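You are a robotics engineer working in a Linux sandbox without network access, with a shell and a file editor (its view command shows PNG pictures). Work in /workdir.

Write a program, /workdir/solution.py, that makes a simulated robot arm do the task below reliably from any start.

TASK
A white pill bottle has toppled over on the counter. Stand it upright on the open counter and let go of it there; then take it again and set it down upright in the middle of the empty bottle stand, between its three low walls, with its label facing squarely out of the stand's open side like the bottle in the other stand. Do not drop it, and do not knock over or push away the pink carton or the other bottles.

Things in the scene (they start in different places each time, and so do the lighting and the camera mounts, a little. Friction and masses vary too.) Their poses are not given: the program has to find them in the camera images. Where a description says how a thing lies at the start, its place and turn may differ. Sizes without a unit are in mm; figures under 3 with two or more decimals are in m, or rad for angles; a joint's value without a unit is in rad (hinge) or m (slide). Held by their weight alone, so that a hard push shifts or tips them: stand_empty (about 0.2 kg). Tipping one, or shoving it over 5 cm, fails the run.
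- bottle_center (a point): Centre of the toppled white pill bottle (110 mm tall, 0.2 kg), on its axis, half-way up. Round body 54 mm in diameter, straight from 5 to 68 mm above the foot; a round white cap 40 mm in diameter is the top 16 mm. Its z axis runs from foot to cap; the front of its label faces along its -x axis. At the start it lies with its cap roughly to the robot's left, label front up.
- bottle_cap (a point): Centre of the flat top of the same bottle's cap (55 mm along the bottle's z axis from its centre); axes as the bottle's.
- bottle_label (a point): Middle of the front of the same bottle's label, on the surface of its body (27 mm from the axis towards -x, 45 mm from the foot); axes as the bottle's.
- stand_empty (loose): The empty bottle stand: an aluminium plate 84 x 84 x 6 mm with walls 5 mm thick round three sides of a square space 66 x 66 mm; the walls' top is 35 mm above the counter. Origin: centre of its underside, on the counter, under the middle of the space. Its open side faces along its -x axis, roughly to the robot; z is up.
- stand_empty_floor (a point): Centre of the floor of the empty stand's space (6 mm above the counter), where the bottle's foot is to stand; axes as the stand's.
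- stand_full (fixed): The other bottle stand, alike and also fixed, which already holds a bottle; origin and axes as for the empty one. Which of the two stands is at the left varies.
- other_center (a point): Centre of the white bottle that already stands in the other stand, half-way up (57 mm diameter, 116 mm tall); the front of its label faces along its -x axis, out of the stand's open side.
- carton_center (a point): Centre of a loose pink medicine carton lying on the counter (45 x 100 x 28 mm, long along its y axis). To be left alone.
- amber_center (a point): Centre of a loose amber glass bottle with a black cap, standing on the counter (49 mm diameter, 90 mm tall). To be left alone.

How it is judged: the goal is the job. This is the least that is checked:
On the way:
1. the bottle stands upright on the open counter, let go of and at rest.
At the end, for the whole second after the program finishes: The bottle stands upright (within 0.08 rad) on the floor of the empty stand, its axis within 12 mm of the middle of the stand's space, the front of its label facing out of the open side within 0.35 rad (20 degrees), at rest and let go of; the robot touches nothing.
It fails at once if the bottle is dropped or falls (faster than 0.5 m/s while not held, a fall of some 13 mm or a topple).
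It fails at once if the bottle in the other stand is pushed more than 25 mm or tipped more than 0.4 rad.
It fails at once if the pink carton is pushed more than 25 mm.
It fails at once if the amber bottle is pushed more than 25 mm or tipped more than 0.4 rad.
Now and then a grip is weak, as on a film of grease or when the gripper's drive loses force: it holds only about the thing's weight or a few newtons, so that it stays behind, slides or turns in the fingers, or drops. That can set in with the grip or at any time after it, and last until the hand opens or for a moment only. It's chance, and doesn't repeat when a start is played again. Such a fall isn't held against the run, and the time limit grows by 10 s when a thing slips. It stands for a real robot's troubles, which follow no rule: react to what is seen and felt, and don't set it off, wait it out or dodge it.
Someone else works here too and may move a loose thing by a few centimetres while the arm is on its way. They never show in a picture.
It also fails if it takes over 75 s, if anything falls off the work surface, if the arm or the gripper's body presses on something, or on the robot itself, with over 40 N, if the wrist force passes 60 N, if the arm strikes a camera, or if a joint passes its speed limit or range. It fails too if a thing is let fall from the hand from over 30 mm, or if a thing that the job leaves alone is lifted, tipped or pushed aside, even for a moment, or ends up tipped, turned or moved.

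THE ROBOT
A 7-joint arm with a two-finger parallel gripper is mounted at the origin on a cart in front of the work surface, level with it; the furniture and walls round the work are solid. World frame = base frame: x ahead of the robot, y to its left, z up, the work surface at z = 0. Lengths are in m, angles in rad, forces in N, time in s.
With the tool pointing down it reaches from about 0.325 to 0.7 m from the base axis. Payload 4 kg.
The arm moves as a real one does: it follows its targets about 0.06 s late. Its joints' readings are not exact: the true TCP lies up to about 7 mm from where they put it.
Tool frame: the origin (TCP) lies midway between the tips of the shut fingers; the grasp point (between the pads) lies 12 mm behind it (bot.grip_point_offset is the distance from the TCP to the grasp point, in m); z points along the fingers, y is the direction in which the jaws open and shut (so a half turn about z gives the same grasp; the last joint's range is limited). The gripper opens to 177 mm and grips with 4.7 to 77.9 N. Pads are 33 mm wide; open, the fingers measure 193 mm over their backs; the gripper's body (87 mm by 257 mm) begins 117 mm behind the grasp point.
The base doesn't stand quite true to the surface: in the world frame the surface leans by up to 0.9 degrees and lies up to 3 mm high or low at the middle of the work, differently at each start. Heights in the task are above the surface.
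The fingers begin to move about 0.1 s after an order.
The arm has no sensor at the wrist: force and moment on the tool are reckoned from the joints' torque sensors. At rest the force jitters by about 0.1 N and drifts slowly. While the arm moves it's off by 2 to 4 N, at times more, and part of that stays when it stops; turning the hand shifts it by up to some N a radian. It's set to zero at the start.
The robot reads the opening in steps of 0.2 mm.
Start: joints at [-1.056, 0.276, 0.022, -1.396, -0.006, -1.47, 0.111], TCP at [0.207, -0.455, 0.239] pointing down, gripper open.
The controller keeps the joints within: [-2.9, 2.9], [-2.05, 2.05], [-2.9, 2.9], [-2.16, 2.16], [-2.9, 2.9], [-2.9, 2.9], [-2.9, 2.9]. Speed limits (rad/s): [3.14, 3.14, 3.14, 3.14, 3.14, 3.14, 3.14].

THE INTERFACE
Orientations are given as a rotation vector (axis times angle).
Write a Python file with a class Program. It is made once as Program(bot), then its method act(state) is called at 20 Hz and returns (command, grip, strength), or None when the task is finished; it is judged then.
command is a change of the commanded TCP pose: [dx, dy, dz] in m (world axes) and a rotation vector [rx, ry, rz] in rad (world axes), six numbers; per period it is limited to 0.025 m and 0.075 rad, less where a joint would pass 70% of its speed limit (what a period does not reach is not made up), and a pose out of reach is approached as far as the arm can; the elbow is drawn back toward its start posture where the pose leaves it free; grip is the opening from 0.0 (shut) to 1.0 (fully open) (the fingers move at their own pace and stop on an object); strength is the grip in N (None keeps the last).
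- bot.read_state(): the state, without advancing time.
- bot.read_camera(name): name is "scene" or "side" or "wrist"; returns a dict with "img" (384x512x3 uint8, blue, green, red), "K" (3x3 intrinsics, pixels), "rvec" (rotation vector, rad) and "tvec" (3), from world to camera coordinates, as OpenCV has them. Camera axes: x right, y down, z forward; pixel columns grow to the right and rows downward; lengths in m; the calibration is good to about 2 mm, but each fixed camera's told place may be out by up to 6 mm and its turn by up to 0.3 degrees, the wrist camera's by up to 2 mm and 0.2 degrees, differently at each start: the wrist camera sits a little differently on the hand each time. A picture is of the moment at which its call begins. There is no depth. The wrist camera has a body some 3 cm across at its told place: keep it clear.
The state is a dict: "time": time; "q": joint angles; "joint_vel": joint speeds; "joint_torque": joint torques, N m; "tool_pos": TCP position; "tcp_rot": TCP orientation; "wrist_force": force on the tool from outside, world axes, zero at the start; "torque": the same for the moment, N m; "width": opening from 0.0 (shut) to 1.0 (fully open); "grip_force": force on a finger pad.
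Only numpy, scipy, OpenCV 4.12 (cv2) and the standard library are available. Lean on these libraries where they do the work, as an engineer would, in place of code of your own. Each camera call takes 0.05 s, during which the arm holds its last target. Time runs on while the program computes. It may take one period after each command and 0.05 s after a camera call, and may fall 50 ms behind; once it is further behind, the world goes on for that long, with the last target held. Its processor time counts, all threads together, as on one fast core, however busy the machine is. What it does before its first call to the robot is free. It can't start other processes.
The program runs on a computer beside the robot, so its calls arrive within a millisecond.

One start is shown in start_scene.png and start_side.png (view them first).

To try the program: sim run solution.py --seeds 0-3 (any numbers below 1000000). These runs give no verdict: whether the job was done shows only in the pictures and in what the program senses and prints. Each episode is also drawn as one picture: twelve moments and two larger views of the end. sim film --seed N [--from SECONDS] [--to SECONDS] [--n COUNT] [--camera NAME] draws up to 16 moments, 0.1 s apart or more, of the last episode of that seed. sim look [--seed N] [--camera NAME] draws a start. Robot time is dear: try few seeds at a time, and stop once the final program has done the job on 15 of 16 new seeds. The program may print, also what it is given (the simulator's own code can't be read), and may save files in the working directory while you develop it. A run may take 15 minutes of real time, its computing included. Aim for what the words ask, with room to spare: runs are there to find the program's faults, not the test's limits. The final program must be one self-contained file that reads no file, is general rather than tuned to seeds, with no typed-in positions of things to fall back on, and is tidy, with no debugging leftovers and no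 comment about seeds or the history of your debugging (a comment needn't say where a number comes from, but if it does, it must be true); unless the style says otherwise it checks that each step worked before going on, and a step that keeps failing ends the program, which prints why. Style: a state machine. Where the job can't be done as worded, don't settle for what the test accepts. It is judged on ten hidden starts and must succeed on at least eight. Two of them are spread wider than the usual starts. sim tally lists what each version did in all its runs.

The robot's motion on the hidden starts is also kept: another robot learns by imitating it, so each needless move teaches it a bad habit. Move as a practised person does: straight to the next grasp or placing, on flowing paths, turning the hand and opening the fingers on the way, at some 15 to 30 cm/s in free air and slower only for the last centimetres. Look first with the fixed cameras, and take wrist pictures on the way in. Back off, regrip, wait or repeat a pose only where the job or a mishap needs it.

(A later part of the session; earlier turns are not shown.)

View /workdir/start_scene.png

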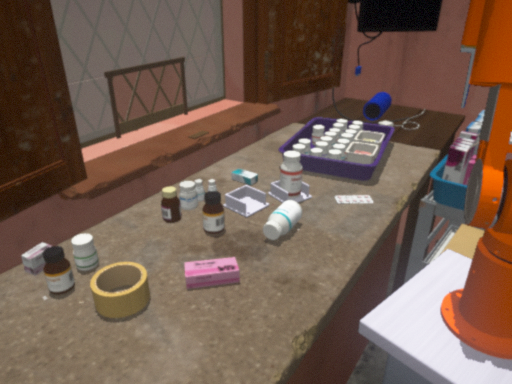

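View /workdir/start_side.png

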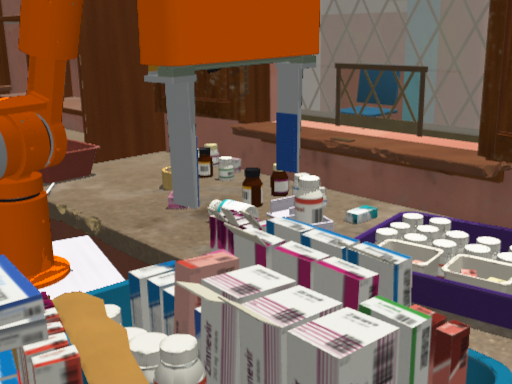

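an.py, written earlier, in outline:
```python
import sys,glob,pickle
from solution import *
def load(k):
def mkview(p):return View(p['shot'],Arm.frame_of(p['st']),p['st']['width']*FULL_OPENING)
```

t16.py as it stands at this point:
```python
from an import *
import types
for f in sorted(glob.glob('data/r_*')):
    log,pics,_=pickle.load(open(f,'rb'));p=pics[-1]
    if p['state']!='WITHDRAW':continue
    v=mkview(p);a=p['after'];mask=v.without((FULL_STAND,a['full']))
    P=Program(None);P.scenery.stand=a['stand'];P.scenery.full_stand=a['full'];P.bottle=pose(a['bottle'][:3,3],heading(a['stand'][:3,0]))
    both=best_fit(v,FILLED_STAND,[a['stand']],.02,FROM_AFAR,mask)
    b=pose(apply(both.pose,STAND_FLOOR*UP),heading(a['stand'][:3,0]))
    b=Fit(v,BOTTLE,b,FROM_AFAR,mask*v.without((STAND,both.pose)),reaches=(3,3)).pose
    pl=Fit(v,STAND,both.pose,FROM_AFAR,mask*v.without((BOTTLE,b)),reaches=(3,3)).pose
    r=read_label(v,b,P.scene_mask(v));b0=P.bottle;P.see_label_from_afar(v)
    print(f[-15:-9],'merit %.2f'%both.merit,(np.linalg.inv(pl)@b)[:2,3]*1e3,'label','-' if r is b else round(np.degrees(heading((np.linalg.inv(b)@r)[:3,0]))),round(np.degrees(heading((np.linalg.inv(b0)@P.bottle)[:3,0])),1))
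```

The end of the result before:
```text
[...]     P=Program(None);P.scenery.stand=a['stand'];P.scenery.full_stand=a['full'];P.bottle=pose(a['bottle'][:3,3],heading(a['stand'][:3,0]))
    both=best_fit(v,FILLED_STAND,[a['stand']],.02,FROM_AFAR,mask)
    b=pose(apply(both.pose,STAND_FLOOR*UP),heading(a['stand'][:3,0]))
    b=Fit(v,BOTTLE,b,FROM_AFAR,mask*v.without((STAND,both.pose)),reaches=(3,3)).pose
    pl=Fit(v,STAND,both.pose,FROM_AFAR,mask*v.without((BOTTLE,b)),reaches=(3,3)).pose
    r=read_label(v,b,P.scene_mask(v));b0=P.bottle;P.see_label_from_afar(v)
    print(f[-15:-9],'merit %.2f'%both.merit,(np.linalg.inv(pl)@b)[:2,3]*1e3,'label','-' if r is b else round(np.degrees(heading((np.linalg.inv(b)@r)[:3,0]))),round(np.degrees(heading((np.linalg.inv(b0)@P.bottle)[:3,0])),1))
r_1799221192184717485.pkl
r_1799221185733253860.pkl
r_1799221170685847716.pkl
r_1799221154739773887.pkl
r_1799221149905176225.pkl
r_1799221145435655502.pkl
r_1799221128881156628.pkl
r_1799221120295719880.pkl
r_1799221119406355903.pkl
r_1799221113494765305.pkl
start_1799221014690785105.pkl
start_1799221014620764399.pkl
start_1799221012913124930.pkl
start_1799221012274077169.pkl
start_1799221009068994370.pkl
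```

```bash
cd /workdir; sed -n 332,376p solution.py; echo ......; sed -n 936,996p solution.py; echo ......; sed -n 1296,1420p solution.py
```

```bash
cd /workdir; export OMP_NUM_THREADS=1; cat > t18.py <<'E'
from an import *
for k in ['120295','154739','170685','192184','119406','113494','128881']:
    log,pics,_=load(k);print('==',k)
    ev=[i for i in range(1,len(log)) if log[i]['state']=='PUT_DOWN' and log[i-1]['state']!='PUT_DOWN']
    for i in ev:
        print(' t',round(log[i]['st']['time'],2),log[i-1]['state'])
        L=log[i-8:i+22]
        print('  g',' '.join('%4.0f'%l['st']['grip_force'] for l in L))
        print('  w',' '.join('%4.1f'%(l['st']['width']*177) for l in L))
        print('  z',' '.join('%4.0f'%(l['st']['tool_pos'][2]*1e3) for l in L))
        print('  s',' '.join('%4s'%l['state'][:4] for l in L))
E
python3 t18.py; python3 t16.py | tail -12
```

```text

    def at_height(self, pixel, height):
        ray = self.R.T @ np.linalg.solve(self.K, [pixel[0], pixel[1], 1.0])
        return self.eye + ray * (height - self.eye[2]) / ray[2]

    def scale(self, point):
        """Pixels per metre at a point."""
        return self.K[0, 0] / np.linalg.norm(point - self.eye)

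    def paint(self, image, shape, where, value, grow):
        for part in shape.parts:
            pixels = np.clip(self.project(apply(where, part)), -5000, 5000)
            hull = cv2.convexHull(np.round(pixels).astype(np.int32))
            cv2.fillConvexPoly(image, hull, value)
            cv2.polylines(image, [hull], True, value, 2 * grow)

    def without(self, *things):
        """Mask of the pixels that neither the hand nor one of the (shape, pose) pairs covers."""
        mask = self.clear.copy()
        for shape, where in things:
            if where is not None:
                self.paint(mask, shape, where, 0, grow=2)
        return mask

    def shown(self, shape, where, mask):
        """The share of a shape that is in the picture and not masked."""
        return sample(mask, self.project(apply(where, shape.points))[None]).mean()

    def outline(self, shape, where, step=0.004):
        """World points along the silhouette, with their outward normals in the picture."""
        spacing = max(step * self.scale(where[:3, 3]), 2.0)
        points, normals, hulls = [], [], []
        for part in shape.parts:
            corners = apply(where, part)
            corners = corners[cv2.convexHull(self.project(corners).astype(np.float32), returnPoints=False).ravel()]
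            pixels = self.project(corners)
            sides = np.roll(pixels, -1, 0) - pixels
            outward = unit(sides[:, ::-1] * [1, -1])
            ends = np.r_[0, np.cumsum(np.linalg.norm(sides, axis=1) + 1e-9)]
            marks = np.linspace(0, ends[-1], int(np.clip(ends[-1] / spacing, 4, 120)), endpoint=False)
            side = np.searchsorted(ends, marks, "right") - 1
            share = ((marks - ends[side]) / np.diff(ends)[side])[:, None]
            points.append(corners[side] * (1 - share) + np.roll(corners, -1, 0)[side] * share)
            normals.append(outward[side])
            hulls.append((outward, np.sum(pixels * outward, 1)))
......

    @staticmethod
    def give_up(reason):
        print(f"Giving up: {reason}")
        return State.FAILED

    # ---- looking

    def look(self, camera="wrist"):
        state = self.bot.read_state()
        self.looked_at = state["time"]
        return View(self.bot.read_camera(camera), Arm.frame_of(state), state["width"] * FULL_OPENING)

    def look_due(self, interval=0.3):
        return self.arm.time - self.looked_at > interval + PERIOD / 2

    def stands(self):
        return (STAND, self.scenery.stand), (FULL_STAND, self.scenery.full_stand)

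    def see_bottle(self, view):
        """Update the pose of the bottle on the counter; tell whether it was seen."""
        found = track(view, BOTTLE, self.bottle, view.without(*self.stands()))
        if found is not None:
            self.bottle = read_label(view, found, view.clear)
        return found is not None

    def see_empty_stand(self, view):
        scenery = self.scenery
        mask = view.without((BOTTLE, self.bottle), (FULL_STAND, scenery.full_stand))
        if scenery.stand is None:
            found = find_empty_stand(view, mask, FROM_NEAR)
        else:
            found = track(view, STAND, scenery.stand, mask)
        if found is not None:
            first_sight = scenery.stand is None
            scenery.stand, self.stand_seen_at = facing_robot(found), self.looked_at
            if first_sight:
                scenery.carve(self.overview, None)

    def see_full_stand(self, view):
        found = track(view, FULL_STAND, self.scenery.full_stand, view.without((BOTTLE, self.bottle)))
        if found is not None:
            self.scenery.full_stand = found

    def see_held(self, view):
        """Update the bottle's pose in the hand; return how far it has slipped since it was gripped."""
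        expected, axes, mask = view.hand @ self.held, view.hand[:3, :3], view.without(*self.stands())
        fit = Fit(view, BOTTLE, expected, IN_HAND, mask, axes, reaches=(9, 5, 3))
        band_missed = self.held_width > 2 * CAP_RADIUS + 0.006 and view.band_shown(BOTTLE, expected) < 0.3
        if fit.conflict > 0.1 or (fit.support < 0.5 and band_missed):
            guesses = [view.hand @ pose(pitch=turn) @ self.held for turn in np.radians(np.arange(-90, 91, 15))]
            wider = best_fit(view, BOTTLE, guesses, 0.025, IN_HAND, mask, axes=axes)
            if wider and wider.good:
                fit = wider
            elif fit.conflict > 0.2:
                return np.inf
        seen = np.linalg.inv(view.hand) @ fit.pose if fit.good else self.held
        change = seen @ np.linalg.inv(self.gripped_as)
        slip = max(np.linalg.norm(change[:3, 3]), 0.06 * np.linalg.norm(seen[:3, 2] - self.gripped_as[:3, 2]))
        if slip > SLIP or (fit.support > 0.9 and fit.seen > 0.5):
            self.held = seen
......

    def put_down(self):
        arm, scenery = self.arm, self.scenery
        yield
        route = []
        move = Move(arm, lambda: route)
        for _ in range(120):
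            if not route or self.look_due():
                slip = self.see_held(self.look())
                if np.isinf(slip):
                    break
                if not route or slip > SLIP:
                    self.gripped_as, surface = self.held, scenery.surface_under(self.bottle)
                    hand = np.r_[arm.target[:4], resting_tilt(scenery, arm.target, self.held)]
                    gap = underside(self.bottle) - surface
                    if abs(hand[4] - arm.target[4]) < 0.12 and gap < 0.002:
                        break
                    route = [Waypoint(at_height(hand, self.held, surface + np.clip(gap, 0, 0.008)), CAREFUL),
                             Waypoint(at_height(hand, self.held, surface - 0.008), FEELING)]
                    move.leg = 0
            if not move.under_way() or self.lost_grip():
                break
            yield
            if arm.jolt[2] > (TOUCH if move.leg and abs(arm.target[4] - arm.goal[4]) < 0.04 else BUMP):
                break
        arm.halt()
        self.bottle = arm.frame @ self.held
        return State.RELOCATE

    def relocate(self):
        arm, scenery = self.arm, self.scenery
        yield from self.release(max(0.078, arm.width))
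        for lookout in (None, self.bottle[:3, 3] * [1, 1, 0] + [-0.03, 0, 0.22], *LOOKOUTS):
            if lookout is not None:
                yield from self.rise_to(lookout)
            if (yield from self.settled_bottle(("wrist",) if lookout is None else ("wrist", "scene"))):
                break
        else:
            return self.give_up(f"the bottle is not to be found; last trouble: {self.trouble}")
        if not is_upright(self.bottle):
            return State.TAKE_BODY
        self.see_label_from_afar(self.look("scene"))
        if scenery.stand is None:
            return State.FIND_STAND
        placed = np.linalg.inv(scenery.stand) @ self.bottle
        if np.linalg.norm(placed[:2, 3]) < 0.0075 and abs(heading(placed[:3, 0])) < LABEL_TOLERANCE:
            return State.DONE if arm.target[2] > BOTTLE_HEIGHT + 0.045 else State.WITHDRAW
        return State.TAKE_CAP

    def find_stand(self):
        for lookout in LOOKOUTS:
            yield from self.rise_to(lookout)
            self.see_empty_stand(self.look())
            if self.scenery.stand is not None:
                return State.TAKE_CAP
        return self.give_up("the empty stand is not to be found")

    def rise_to(self, point):
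        start = self.arm.target
        point = point * np.r_[[np.clip(np.hypot(*point[:2]), 0.38, 0.6) / np.hypot(*point[:2])] * 2, 1]
        route = [Waypoint(np.r_[start[:2], max(start[2], TRAVEL_HEIGHT - 0.02), start[3], 0.7 * start[4]], BRISK),
                 Waypoint(np.r_[point, np.clip(start[3], -1.6, 1.6), 0], FAST)]
        move = Move(self.arm, lambda: route)
        while move.under_way():
            yield

    def settled_bottle(self, cameras):
        """Look for the bottle, and watch it until it lies or stands still; return whether it was found."""
        for camera in cameras:
            view = self.look(camera)
            found = self.spot_bottle(view)
            if found is None:
                continue
            for _ in range(15):
                self.bottle = found
                yield
                yield
                view = self.look(camera)
                found = self.spot_bottle(view)
                if found is None:
                    break
                if gap_between(found, self.bottle) < 0.003:
                    if camera == "wrist":
                        self.bottle = read_label(view, found, view.clear)
                        self.see_empty_stand(view)
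                    return True
        return False

    def spot_bottle(self, view):
        """The bottle's pose on the counter, near where it last was or anywhere in the picture; None if not seen."""
        last, mask = self.bottle, view.without(*self.stands())
        if is_upright(last):
            rest = pose(np.r_[last[:2, 3], self.scenery.surface_under(last)], heading(last[:3, 0]))
        else:
            rest = lying_pose(apply(last, BOTTLE.middle), heading(last[:3, 2]))
            rest = rest @ pose(yaw=heading(rest[:3, :3].T @ last[:3, 0]))
        found = track(view, BOTTLE, rest, mask)
        return found if found is not None else find_bottle(view, mask, FROM_NEAR)
```

```text
== 120295
 t 5.03 STAND_UP
  g    0    0    0    0    0   35   35   35   17   12   12   12    0    0    0    0    0    0    0    0    0    0    0   35   35   35   35   35   35   35
  w 80.0 80.0 75.6 67.7 58.4 52.3 52.3 52.3 52.3 52.5 52.5 52.5 56.7 64.8 72.9 77.3 77.8 78.0 78.0 79.3 75.5 67.6 58.4 52.3 52.3 52.3 52.3 52.3 52.3 52.3
  z   19   19   19   19   19   19   19   19   19   19   19   19   19   19   19   19   19   19   19   19   19   19   19   19   19   19   19   20   20   21
  s TAKE TAKE TAKE TAKE TAKE TAKE STAN STAN PUT_ RELO RELO RELO RELO RELO RELO RELO TAKE TAKE TAKE TAKE TAKE TAKE TAKE TAKE STAN STAN STAN STAN STAN STAN
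== 154739
 t 4.7 STAND_UP
  g    0    0    0    0   35   35   35   28   23   23   23   23    0    0    0    0    0    0    0    0    0    0    0    0    0    0    0    0   35   35
  w 80.0 75.6 67.7 58.4 52.3 52.3 52.3 52.3 52.3 52.3 52.3 52.3 56.7 64.6 72.9 77.3 77.8 78.0 78.0 79.3 79.7 79.9 80.0 80.0 80.0 75.6 67.7 58.4 52.3 52.3
  z   20   19   19   19   19   19   19   19   20   21   21   21   22   22   22   22   22   22   22   21   21   21   20   20   20   20   20   20   20   20
  s TAKE TAKE TAKE TAKE TAKE STAN STAN STAN PUT_ RELO RELO RELO RELO RELO RELO RELO TAKE TAKE TAKE TAKE TAKE TAKE TAKE TAKE TAKE TAKE TAKE TAKE TAKE STAN
 t 6.05 STAND_UP
  g    0    0    0    0    0   35   35   35   20    6    5    5    0    0    0    0    0    0    0    0    0    0    0    0    0    0    0   35   35   35
  w 80.0 80.0 75.6 67.7 58.4 52.3 52.3 52.3 52.3 52.5 52.5 52.5 56.9 64.8 72.9 77.3 77.8 78.0 78.0 79.3 79.7 79.9 80.0 80.0 75.6 67.7 58.4 52.3 52.3 52.3
  z   20   20   20   20   20   20   20   20   20   20   20   20   20   20   20   20   20   20   20   20   20   20   20   20   19   19   19   19   19   19
  s TAKE TAKE TAKE TAKE TAKE TAKE STAN STAN PUT_ RELO RELO RELO RELO RELO RELO RELO TAKE TAKE TAKE TAKE TAKE TAKE TAKE TAKE TAKE TAKE TAKE TAKE STAN STAN
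 t 12.5 CARRY
  g    0    0    0    1    0   35   35   35    8    4    3    3    0    0    0    0    0    0    0    0    0    0    0    0    0    0    0    0    0   35
  w 64.1 64.1 59.7 51.6 42.4 39.7 39.7 39.7 40.0 40.4 40.4 40.4 44.8 52.7 62.1 71.2 77.1 77.7 78.0 78.0 78.0 73.6 67.6 65.2 64.4 64.1 59.7 51.8 42.4 39.7
  z   95   94   94   94   94   94   94   94   94   94   94   94   94   94   94   94   94   94   94   94   94   94   94   94   94   93   93   93   93   93
  s TAKE TAKE TAKE TAKE TAKE TAKE CARR CARR PUT_ RELO RELO RELO RELO RELO RELO RELO RELO TAKE TAKE TAKE TAKE TAKE TAKE TAKE TAKE TAKE TAKE TAKE TAKE TAKE
== 170685
 t 9.44 CARRY
  g    0    0    0    0    0   35   35   35   23   21   20   20    0    0    0    0    0    0    0    0    0    0    0    0    0    0    0    0    0   35
  w 64.1 64.1 59.7 51.6 42.4 39.7 39.7 39.7 39.8 39.8 39.8 39.8 44.2 52.1 61.5 70.9 77.1 77.7 78.0 78.0 78.0 73.6 67.6 65.2 64.4 64.1 59.7 51.8 42.4 39.7
  z   88   88   88   88   88   88   88   88   88   88   87   87   87   87   87   87   87   87   88   88   88   88   88   89   89   89   90   90   90   90
  s TAKE TAKE TAKE TAKE TAKE TAKE CARR CARR PUT_ RELO RELO RELO RELO RELO RELO RELO RELO TAKE TAKE TAKE TAKE TAKE TAKE TAKE TAKE TAKE TAKE TAKE TAKE TAKE
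== 192184
 t 5.47 STAND_UP
  g    0    0    0    0    0   35   35   35   20    9    8    8    0    0    0    0    0    0    0    0    0    0    0    0    0    0   35   35   35   35
  w 80.0 80.0 75.6 67.7 58.4 52.1 52.1 52.1 52.3 52.5 52.5 52.5 56.7 64.8 72.9 77.3 77.8 78.0 78.0 79.3 79.7 79.9 80.0 75.6 67.7 58.4 52.1 52.1 52.1 52.1
  z   14   14   15   15   15   15   15   15   15   15   15   15   15   15   15   15   15   15   15   15   15   15   15   16   16   16   16   16   16   16
  s TAKE TAKE TAKE TAKE TAKE TAKE STAN STAN PUT_ RELO RELO RELO RELO RELO RELO RELO TAKE TAKE TAKE TAKE TAKE TAKE TAKE TAKE TAKE TAKE TAKE STAN STAN STAN
== 119406
 t 5.29 STAND_UP
  g   35   35   35   35   35   35   35   35   18   35   35   35   35   35   35   35   35   35   35   35   35   35    0    0    0    0    0    0    0    0
  w 52.3 52.1 52.1 52.1 52.1 52.1 52.1 52.1 52.3 52.1 52.1 52.1 52.1 52.1 52.1 52.1 52.1 52.1 52.1 52.1 52.1 52.1 56.4 64.4 72.7 77.3 77.8 78.0 78.0 79.3
  z   17   17   17   17   18   18   19   21   24   28   30   30   31   30   28   27   24   23   22   22   22   22   20   20   19   19   19   19   19   19
  s TAKE STAN STAN STAN STAN STAN STAN STAN PUT_ PUT_ PUT_ PUT_ PUT_ PUT_ PUT_ PUT_ PUT_ PUT_ PUT_ RELO RELO RELO RELO RELO RELO RELO TAKE TAKE TAKE TAKE
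== 113494
== 128881
571174 merit 0.79 [-0.3  0.1] label -14 -14.0
988204 merit 0.85 [-2.4  2.4] label 30 30.0
134947 merit 0.85 [-0.2  1.2] label -3 -3.0
194063 merit 0.88 [0.9 0.3] label -3 -3.0
202957 merit 0.93 [ 0.1 -0.3] label -5 -5.0
288811 merit 0.62 [1.9 0.6] label 2 2.0
454356 merit 0.61 [-0.5  0.4] label 1 1.0
499051 merit 0.85 [ 1.4 -1.5] label -1 -1.0
547397 merit 0.59 [-1.2  4.5] label 2 2.0
706858 merit 0.61 [0.7 1.6] label -3 -3.0
857332 merit 0.91 [-1.5  4.4] label -4 -4.0
921847 merit 0.66 [4.2 1.5] label 2 1.0
```

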